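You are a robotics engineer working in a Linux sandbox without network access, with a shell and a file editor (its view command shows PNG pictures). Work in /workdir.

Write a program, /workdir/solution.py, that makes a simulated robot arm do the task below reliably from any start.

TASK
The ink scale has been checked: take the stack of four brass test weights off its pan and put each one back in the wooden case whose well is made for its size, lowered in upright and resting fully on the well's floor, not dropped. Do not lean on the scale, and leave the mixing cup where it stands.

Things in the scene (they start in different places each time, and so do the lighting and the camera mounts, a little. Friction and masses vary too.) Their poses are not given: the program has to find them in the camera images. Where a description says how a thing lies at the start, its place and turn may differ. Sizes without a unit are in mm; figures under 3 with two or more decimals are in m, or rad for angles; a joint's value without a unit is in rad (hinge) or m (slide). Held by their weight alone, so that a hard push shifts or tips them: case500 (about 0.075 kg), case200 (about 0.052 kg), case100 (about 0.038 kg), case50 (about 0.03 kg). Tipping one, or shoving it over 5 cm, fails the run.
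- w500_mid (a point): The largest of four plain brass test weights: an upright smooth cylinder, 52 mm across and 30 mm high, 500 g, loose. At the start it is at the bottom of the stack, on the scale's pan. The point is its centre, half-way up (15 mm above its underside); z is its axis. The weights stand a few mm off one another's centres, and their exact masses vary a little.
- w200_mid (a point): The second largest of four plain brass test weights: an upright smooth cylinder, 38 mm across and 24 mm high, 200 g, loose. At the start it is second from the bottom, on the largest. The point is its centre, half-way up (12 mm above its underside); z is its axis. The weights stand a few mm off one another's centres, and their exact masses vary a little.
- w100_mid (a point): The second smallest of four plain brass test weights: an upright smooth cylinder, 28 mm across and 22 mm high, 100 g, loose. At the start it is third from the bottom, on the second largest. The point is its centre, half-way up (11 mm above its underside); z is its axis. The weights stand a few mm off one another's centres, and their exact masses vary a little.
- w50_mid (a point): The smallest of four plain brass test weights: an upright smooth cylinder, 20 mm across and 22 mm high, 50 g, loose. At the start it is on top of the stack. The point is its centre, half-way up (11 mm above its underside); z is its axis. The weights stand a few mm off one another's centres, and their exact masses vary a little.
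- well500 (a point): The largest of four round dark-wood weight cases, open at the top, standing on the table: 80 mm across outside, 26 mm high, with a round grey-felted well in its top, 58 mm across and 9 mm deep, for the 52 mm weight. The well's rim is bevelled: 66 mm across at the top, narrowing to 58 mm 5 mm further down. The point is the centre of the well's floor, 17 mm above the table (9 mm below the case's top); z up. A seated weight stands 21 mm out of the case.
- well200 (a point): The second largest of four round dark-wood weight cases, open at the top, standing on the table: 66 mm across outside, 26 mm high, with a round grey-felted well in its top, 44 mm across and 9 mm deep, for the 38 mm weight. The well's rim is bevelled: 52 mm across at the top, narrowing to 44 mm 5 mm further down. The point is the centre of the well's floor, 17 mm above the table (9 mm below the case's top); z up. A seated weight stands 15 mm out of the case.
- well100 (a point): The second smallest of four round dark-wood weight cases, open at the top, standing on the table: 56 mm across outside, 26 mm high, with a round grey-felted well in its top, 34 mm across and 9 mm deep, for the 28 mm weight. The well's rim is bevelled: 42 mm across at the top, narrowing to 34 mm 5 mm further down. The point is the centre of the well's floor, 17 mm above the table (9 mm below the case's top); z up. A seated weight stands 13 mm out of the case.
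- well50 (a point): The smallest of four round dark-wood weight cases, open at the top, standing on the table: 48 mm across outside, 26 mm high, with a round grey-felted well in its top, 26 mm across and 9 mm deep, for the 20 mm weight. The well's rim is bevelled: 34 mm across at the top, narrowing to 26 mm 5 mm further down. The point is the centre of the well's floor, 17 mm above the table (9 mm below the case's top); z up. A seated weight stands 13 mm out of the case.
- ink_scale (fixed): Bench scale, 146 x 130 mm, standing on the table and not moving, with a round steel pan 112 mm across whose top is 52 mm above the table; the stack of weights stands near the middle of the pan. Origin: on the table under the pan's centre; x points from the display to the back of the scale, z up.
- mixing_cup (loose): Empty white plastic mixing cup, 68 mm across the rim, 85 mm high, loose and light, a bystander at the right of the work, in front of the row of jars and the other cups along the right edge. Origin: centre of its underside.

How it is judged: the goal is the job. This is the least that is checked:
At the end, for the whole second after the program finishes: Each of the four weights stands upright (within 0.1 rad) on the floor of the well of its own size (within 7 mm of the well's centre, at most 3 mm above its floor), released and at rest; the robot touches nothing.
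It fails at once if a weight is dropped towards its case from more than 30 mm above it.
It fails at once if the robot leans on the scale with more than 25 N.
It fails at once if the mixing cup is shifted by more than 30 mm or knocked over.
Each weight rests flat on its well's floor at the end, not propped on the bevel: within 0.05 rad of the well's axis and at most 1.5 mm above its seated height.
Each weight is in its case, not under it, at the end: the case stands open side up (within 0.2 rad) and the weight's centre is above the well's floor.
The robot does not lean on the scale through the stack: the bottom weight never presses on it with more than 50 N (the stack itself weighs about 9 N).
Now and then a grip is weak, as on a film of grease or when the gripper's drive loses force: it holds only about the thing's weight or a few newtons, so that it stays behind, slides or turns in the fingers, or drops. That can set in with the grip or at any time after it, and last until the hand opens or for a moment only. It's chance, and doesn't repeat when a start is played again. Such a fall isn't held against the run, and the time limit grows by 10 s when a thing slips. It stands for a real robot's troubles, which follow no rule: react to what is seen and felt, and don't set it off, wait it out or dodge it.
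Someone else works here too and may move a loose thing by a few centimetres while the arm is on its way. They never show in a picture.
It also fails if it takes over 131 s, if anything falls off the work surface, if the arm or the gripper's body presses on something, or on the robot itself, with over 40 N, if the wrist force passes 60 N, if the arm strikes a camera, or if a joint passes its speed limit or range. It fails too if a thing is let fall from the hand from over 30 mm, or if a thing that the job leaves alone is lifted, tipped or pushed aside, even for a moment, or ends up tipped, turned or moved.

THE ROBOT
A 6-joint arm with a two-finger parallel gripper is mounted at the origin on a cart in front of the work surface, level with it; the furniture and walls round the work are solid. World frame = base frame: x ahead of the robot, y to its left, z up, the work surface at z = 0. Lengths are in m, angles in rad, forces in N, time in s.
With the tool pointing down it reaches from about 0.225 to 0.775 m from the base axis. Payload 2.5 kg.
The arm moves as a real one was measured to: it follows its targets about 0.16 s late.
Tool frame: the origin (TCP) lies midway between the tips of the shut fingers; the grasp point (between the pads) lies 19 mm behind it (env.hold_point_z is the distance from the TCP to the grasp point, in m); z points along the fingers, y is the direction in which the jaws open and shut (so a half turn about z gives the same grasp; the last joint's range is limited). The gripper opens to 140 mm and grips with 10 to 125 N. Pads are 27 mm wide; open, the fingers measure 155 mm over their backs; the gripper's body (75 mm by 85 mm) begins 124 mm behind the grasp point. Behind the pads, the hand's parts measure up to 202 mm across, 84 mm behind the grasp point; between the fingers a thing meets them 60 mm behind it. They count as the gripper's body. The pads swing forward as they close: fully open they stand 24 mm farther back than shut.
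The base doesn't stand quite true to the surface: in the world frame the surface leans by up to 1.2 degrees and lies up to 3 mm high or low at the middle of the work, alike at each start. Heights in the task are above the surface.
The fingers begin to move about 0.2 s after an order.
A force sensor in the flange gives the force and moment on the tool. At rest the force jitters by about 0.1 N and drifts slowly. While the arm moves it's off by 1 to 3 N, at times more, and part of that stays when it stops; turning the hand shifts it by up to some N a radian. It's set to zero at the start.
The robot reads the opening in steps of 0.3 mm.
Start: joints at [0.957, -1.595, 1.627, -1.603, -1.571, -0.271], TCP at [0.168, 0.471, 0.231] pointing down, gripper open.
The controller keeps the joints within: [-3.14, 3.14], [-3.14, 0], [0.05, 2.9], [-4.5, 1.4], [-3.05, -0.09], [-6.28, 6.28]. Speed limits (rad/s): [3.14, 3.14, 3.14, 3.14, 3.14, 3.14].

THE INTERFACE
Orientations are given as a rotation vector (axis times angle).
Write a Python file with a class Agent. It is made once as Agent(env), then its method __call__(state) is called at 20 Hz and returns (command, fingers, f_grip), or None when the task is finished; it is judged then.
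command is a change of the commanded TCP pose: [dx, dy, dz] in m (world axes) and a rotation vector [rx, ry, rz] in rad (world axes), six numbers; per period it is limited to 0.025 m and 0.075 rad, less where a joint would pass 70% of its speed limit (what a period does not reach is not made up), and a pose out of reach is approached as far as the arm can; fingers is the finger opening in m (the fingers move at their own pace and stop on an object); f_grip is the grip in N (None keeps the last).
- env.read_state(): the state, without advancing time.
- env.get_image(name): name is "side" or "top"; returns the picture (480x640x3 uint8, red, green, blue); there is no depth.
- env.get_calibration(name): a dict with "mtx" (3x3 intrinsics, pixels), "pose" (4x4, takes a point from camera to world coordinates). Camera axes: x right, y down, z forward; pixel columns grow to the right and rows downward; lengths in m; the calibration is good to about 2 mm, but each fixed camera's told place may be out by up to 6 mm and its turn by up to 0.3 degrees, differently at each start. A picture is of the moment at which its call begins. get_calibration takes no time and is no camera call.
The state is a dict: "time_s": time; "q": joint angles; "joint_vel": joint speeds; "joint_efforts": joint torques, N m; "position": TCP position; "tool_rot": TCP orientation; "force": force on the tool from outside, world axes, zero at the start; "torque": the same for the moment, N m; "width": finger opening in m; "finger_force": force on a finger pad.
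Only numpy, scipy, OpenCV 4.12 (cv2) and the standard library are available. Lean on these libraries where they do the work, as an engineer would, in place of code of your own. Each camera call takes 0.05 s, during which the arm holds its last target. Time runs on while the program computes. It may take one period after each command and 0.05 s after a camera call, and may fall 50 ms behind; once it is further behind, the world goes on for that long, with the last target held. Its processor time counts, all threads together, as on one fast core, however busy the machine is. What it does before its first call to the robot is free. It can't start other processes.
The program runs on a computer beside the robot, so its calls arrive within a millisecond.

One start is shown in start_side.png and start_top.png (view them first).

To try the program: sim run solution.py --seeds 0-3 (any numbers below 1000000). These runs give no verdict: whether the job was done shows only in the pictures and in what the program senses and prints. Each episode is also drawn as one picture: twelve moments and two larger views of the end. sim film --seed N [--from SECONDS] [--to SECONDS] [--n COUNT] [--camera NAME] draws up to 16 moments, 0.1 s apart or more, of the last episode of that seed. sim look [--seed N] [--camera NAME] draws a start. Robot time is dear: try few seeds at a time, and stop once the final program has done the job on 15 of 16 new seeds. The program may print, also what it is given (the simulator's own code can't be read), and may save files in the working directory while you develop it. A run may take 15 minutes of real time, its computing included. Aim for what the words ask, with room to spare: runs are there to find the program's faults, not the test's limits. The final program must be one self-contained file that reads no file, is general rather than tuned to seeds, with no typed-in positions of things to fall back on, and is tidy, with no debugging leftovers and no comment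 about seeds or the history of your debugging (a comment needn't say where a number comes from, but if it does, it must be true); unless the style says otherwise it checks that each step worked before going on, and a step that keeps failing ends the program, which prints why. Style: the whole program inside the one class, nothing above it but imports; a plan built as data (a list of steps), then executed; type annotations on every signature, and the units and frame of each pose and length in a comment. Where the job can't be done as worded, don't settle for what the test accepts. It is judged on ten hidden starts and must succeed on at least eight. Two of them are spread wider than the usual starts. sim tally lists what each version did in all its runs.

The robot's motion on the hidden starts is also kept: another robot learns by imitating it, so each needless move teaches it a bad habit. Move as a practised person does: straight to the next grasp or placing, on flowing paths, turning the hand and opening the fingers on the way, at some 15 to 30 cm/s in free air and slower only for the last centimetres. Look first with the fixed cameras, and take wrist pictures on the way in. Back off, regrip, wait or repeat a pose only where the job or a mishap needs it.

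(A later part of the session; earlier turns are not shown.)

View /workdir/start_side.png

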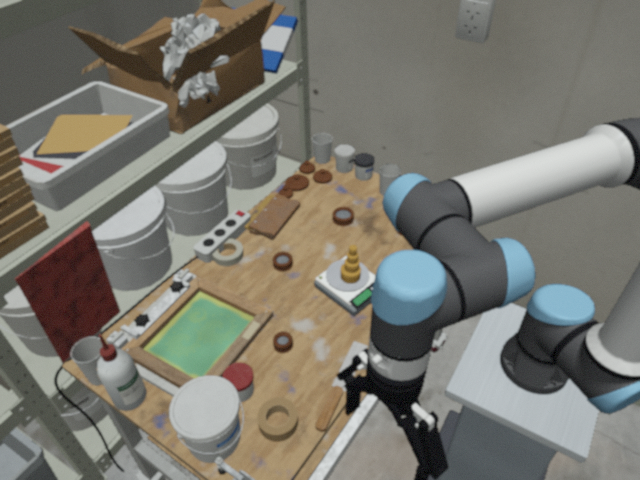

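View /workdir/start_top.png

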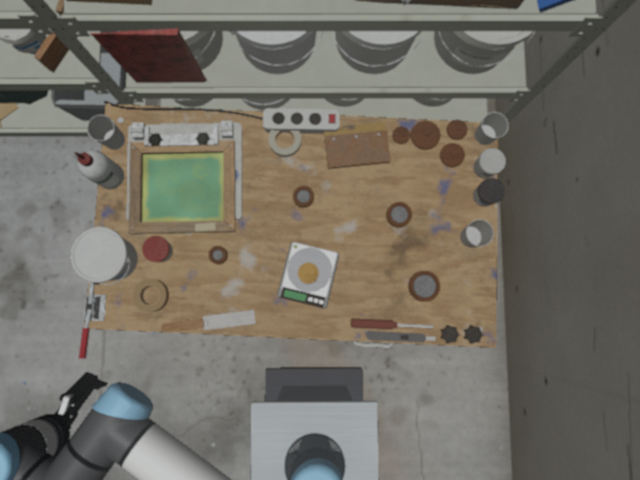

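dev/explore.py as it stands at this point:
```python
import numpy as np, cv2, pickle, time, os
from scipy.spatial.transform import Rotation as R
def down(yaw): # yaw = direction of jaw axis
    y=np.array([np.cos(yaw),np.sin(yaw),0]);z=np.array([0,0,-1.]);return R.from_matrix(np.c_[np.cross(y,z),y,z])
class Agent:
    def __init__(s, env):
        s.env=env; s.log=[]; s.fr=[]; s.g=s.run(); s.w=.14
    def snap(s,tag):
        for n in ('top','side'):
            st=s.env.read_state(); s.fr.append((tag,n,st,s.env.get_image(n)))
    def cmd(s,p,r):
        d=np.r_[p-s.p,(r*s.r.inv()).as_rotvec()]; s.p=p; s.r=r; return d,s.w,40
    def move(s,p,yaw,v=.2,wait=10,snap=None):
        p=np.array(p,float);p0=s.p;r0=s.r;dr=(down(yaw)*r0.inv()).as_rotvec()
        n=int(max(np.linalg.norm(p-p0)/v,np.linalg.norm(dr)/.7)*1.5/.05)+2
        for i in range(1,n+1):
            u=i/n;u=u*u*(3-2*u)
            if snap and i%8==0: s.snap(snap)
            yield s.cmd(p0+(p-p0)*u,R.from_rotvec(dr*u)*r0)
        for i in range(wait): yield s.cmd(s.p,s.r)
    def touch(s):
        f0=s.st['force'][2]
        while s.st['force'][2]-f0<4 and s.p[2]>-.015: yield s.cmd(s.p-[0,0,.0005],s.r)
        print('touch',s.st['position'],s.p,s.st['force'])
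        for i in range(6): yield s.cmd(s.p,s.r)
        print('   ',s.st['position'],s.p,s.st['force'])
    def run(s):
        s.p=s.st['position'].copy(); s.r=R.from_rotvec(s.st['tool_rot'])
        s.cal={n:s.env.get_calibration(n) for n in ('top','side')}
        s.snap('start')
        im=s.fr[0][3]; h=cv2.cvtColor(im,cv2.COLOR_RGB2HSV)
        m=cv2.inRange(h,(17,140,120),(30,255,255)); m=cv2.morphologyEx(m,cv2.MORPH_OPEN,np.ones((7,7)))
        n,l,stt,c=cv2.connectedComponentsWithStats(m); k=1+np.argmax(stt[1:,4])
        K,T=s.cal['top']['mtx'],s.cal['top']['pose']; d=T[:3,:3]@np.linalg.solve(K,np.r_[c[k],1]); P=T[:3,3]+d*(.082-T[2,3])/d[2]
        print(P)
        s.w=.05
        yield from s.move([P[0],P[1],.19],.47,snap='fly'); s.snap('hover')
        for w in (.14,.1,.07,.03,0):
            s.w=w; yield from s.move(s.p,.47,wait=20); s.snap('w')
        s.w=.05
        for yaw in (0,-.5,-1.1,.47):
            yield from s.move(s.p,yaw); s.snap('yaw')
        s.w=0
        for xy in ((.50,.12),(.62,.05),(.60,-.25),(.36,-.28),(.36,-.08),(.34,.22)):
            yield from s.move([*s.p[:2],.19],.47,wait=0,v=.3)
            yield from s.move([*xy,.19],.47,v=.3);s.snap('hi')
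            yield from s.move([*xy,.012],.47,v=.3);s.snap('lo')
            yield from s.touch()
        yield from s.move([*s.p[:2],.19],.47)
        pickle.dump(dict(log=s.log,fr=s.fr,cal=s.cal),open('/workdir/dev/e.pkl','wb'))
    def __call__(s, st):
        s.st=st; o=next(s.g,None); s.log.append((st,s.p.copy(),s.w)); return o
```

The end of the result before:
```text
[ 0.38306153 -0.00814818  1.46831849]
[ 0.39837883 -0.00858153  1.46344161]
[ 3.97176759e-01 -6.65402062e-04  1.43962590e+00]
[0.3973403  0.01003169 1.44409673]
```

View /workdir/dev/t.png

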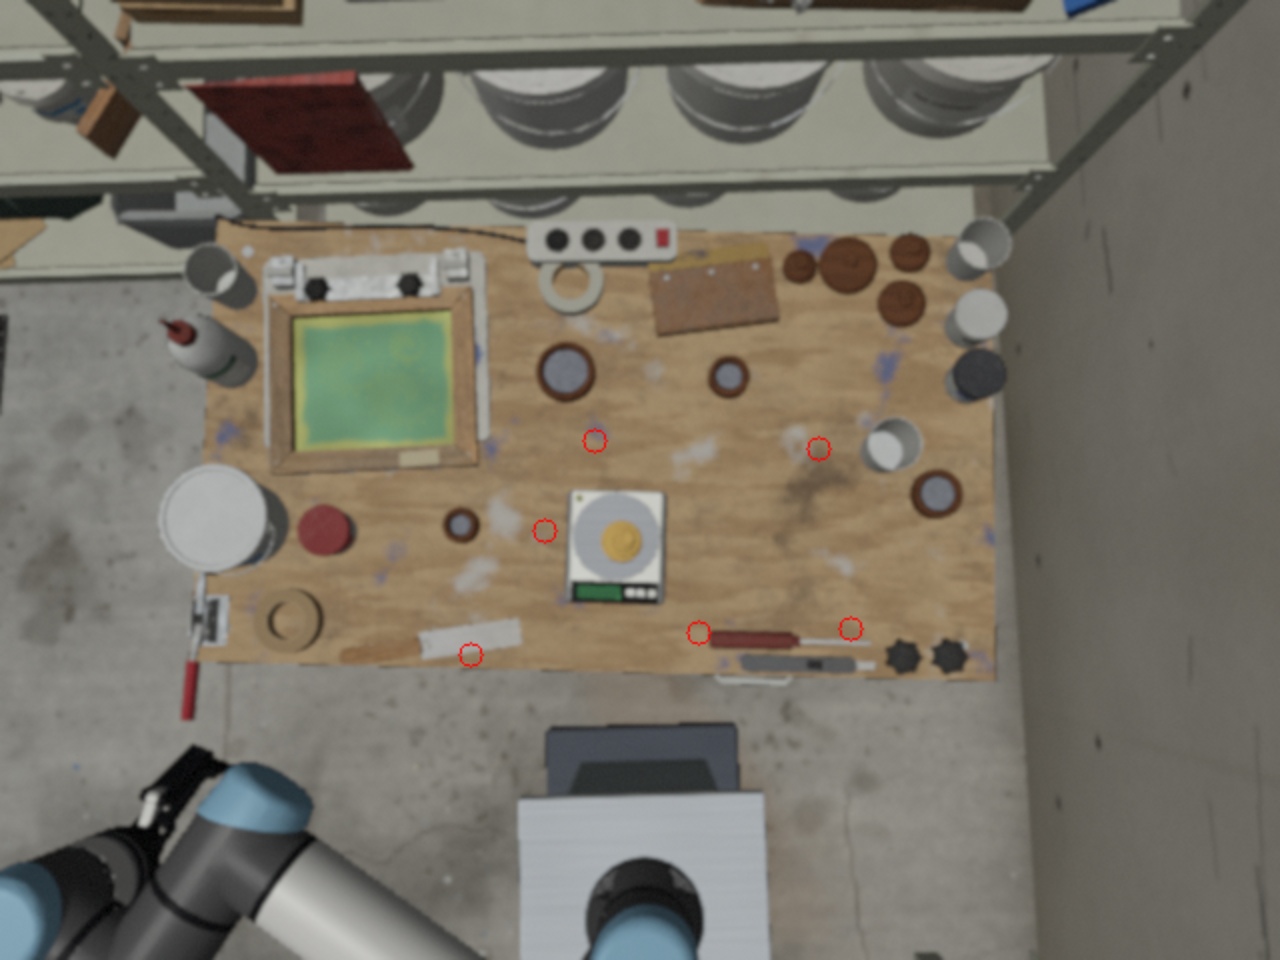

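```bash
cd /workdir; sed -i 's/for xy in ((.50,.12).*/for xy in ((.62,.06),(.68,-.22),(.43,-.30),(.43,-.12),(.42,.29)):/' dev/explore.py; sim run dev/explore.py --seeds 2; ls pics
cat > dev/v2.py <<'E'
import pickle,cv2,numpy as np
d=pickle.load(open('dev/e.pkl','rb'))
def proj(n,P):
    K,T=d['cal'][n]['mtx'],d['cal'][n]['pose'];p=K@T[:3,:3].T@(P-T[:3,3]);return p[:2]/p[2]
S=[];Tt=[]
for tag,n,st,im in d['fr']:
    if n=='side' and tag!='start':
        u=proj(n,st['position']);c=cv2.getRectSubPix(im,(100,120),(u[0],u[1]-20));c=cv2.resize(c,None,fx=3,fy=3,interpolation=cv2.INTER_CUBIC);cv2.circle(c,(150,240),2,(255,0,0),-1);S.append(c)
    if n=='top': Tt.append(cv2.resize(im,None,fx=.6,fy=.6,interpolation=cv2.INTER_AREA))
def g(T,k):
    T=T+[T[0]*0]*(-len(T)%k);return np.vstack([np.hstack(T[i:i+k]) for i in range(0,len(T),k)])[...,::-1]
cv2.imwrite('dev/s.png',g(S,7));cv2.imwrite('dev/t.png',g(Tt,5))
E
python3 dev/v2.py
```

View /workdir/dev/s.png

View /workdir/dev/t.png

```text
seed 2: stopped at 0.10 s: the program stopped with an error, or used up its computing time (0.1 s)
  peaks (forces smoothed over 0.04 s; joint_speed as a share of its limit): {'wrist_N': 0.01, 'joint_speed': 0.0}
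  printed:
    Traceback (most recent call last):
      File "/workdir/dev/explore.py", line 52, in __call__
        s.st=st; o=next(s.g,None); s.log.append((st,s.p.copy(),s.w)); return o
                   ~~~~^^^^^^^^^^
      File "/workdir/dev/explore.py", line 33, in run
        n,l,stt,c=cv2.connectedComponentsWithStats(m); k=1+np.argmax(stt[1:,4])
                                                           ~~~~~~~~~^^^^^^^^^^^
    ValueError: attempt to get argmax of an empty sequence
1 run
Traceback (most recent call last):
  File "/workdir/dev/v2.py", line 2, in <module>
    d=pickle.load(open('dev/e.pkl','rb'))
                  ~~~~^^^^^^^^^^^^^^^^^^
FileNotFoundError: [Errno 2] No such file or directory: 'dev/e.pkl'
```

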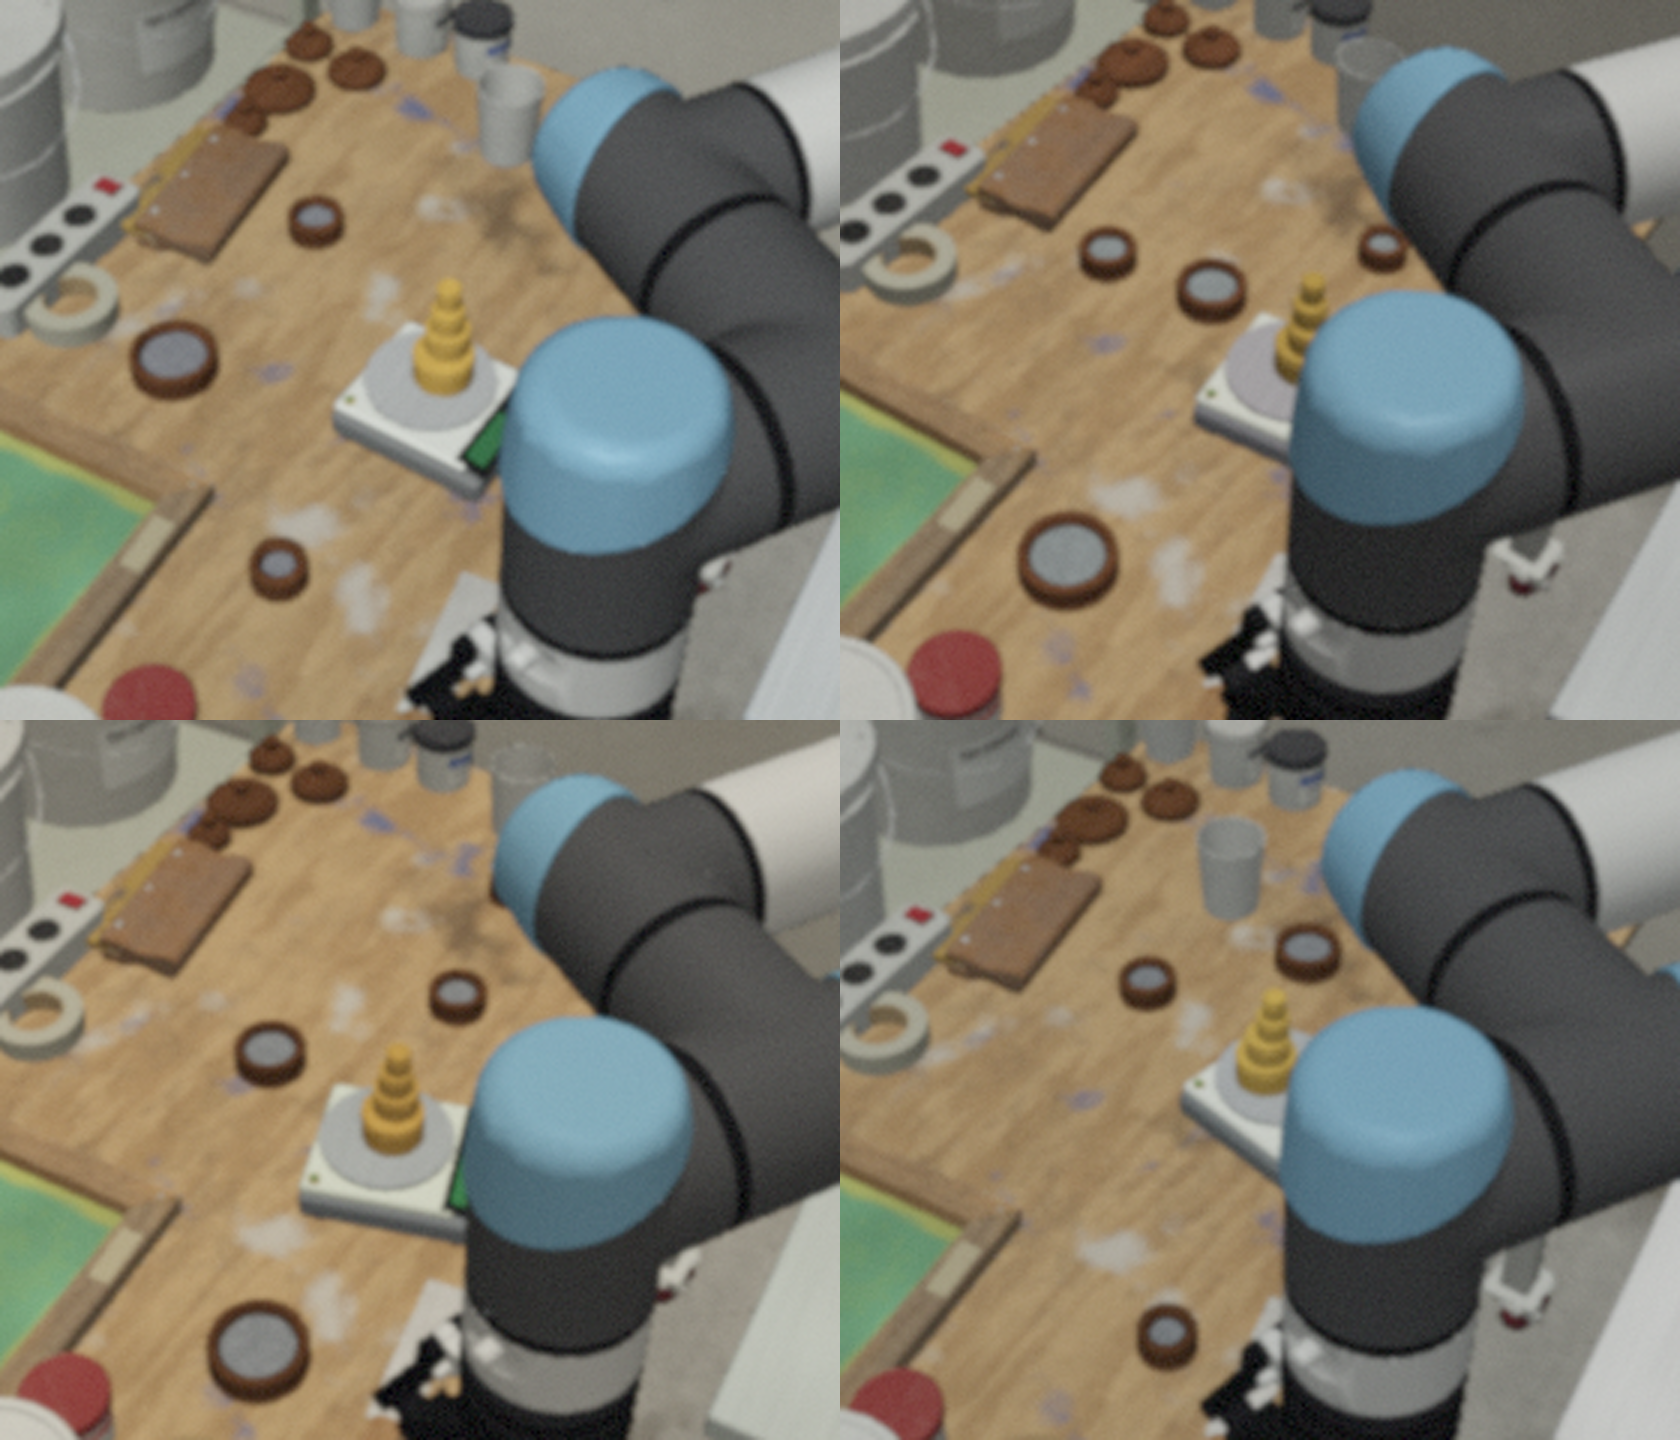

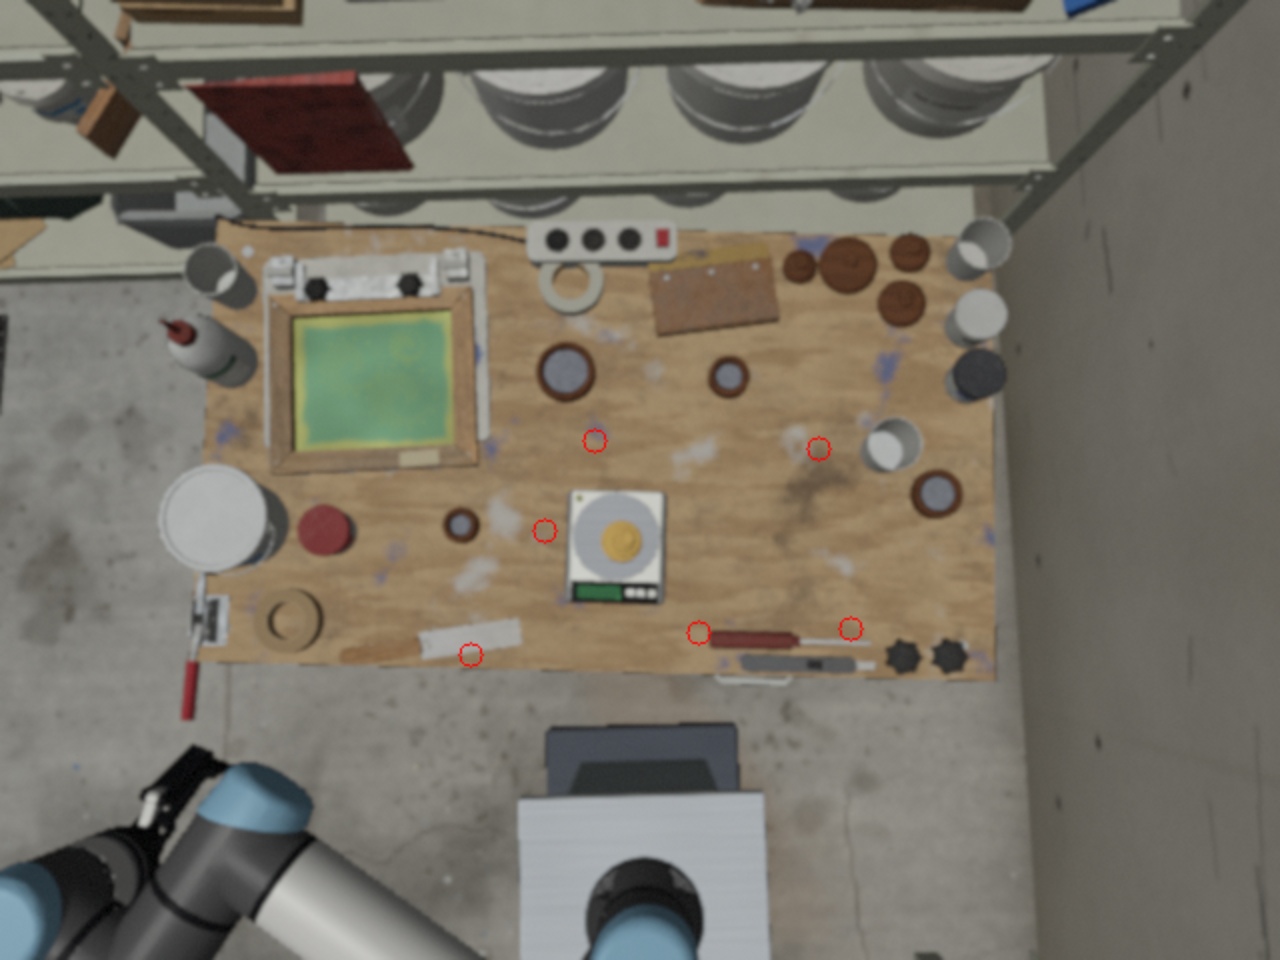

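```bash
cd /workdir; python3 - <<'E'
import pickle,glob,numpy as np,cv2
pts=[dict(br=(394,450),pan=(350,440),felt=(316,212),ring=(283,212),wood=(560,420)),dict(br=(405,481),pan=(360,470),felt=(144,418),ring=(109,418),wood=(560,420)),dict(br=(319,459),pan=(280,440),felt=(96,463),ring=(60,463),wood=(560,480)),dict(br=(440,465),pan=(460,510),felt=(791,420),ring=(755,420),wood=(560,480))]
for f,p in zip(sorted(glob.glob('dev/p_*.pkl')),pts):
    d=pickle.load(open(f,'rb'));im=d['top'][0];h=cv2.cvtColor(im,cv2.COLOR_RGB2HSV);l=cv2.cvtColor(im,cv2.COLOR_RGB2Lab)
    for k,(x,y) in p.items():
        x=int(x/2.8+170);y=int(y/2.8+110);print(k,im[y,x],h[y,x],l[y,x])
E
```

```text
br [175 146  82] [ 21 136 175] [158 131 166]
pan [153 157 160] [103  11 160] [165 127 126]
felt [113 115 122] [113  19 122] [124 129 124]
ring [68 61 62] [176  26  68] [ 68 132 128]
wood [144 121  91] [ 17  94 144] [133 132 148]
br [172 145  83] [ 21 132 172] [157 130 164]
pan [159 157 165] [128  12 165] [166 130 124]
felt [120 125 127] [ 99  14 127] [133 127 126]
ring [77 50 37] [ 10 132  77] [ 60 139 141]
wood [145 119  89] [ 16  98 145] [132 134 148]
br [163 136  78] [ 20 133 163] [148 131 163]
pan [143 153 154] [ 93  18 154] [159 125 126]
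felt [108 114 113] [ 85  13 114] [121 126 128]
ring [67 49 37] [ 12 114  67] [ 56 135 139]
wood [143 125  93] [ 19  89 143] [136 130 148]
br [188 162  93] [ 22 129 188] [172 129 167]
pan [164 169 170] [ 95   9 170] [176 126 127]
felt [104 106 109] [108  12 109] [114 128 126]
ring [68 43 29] [ 11 146  68] [ 52 137 142]
wood [151 128  96] [ 17  93 151] [140 132 149]
```

```bash
cd /workdir; sed -i 's/(17,140,120)/(19,115,120)/' dev/explore.py; sim run dev/explore.py --seeds 2 && python3 dev/v2.py
```

```text
seed 2: ran (56.23 s, 0.08 s of it while the program computed)
  peaks (forces smoothed over 0.04 s; joint_speed as a share of its limit): {'wrist_N': 58.03, 'joint_speed': 0.25}; upsets: ['case500 was moved 19 mm at 23.2 s']
  printed:
    [0.47931248 0.01732871 0.082     ]
    touch [ 0.62010072  0.06002024 -0.0012809 ] [ 0.62   0.06  -0.003] [-4.1134998   1.41337939 10.87613728]
        [ 0.62022574  0.06004928 -0.00145673] [ 0.62   0.06  -0.003] [-12.5241331    1.96522648  25.98107773]
    touch [ 6.80059388e-01 -2.19997676e-01  1.01744397e-04] [ 0.68   -0.22   -0.0015] [-2.60123361  2.58328242  7.08930359]
        [ 6.80153332e-01 -2.20008963e-01 -7.49015689e-05] [ 0.68   -0.22   -0.0015] [-8.62108792  5.80176864 17.97426106]
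    touch [ 0.43004054 -0.30004227 -0.00340437] [ 0.43  -0.3   -0.005] [-2.9807641   4.86504293 11.63600463]
        [ 0.43016598 -0.30009233 -0.00359142] [ 0.43  -0.3   -0.005] [-11.56815584  14.01478388  34.95706839]
    touch [ 0.43011807 -0.12001981 -0.00375043] [ 0.43   -0.12   -0.0055] [-7.72867042  6.36469438 22.13362408]
        [ 0.43026569 -0.12007584 -0.00395121] [ 0.43   -0.12   -0.0055] [-21.38945903  13.88072277  53.02374878]
    touch [ 0.42007384  0.29003585 -0.0044027 ] [ 0.42   0.29  -0.006] [-3.31274153e+00  3.45666103e-03  1.11009409e+01]
        [ 0.42027676  0.29010714 -0.00459086] [ 0.42   0.29  -0.006] [-14.79642927  -4.98514946  35.4206416 ]
seed 2 drawn, picture: /workdir/pics/film_6_2.png
1 run
```

View /workdir/dev/s.png

View /workdir/dev/t.png

View /workdir/pics/film_6_2.png

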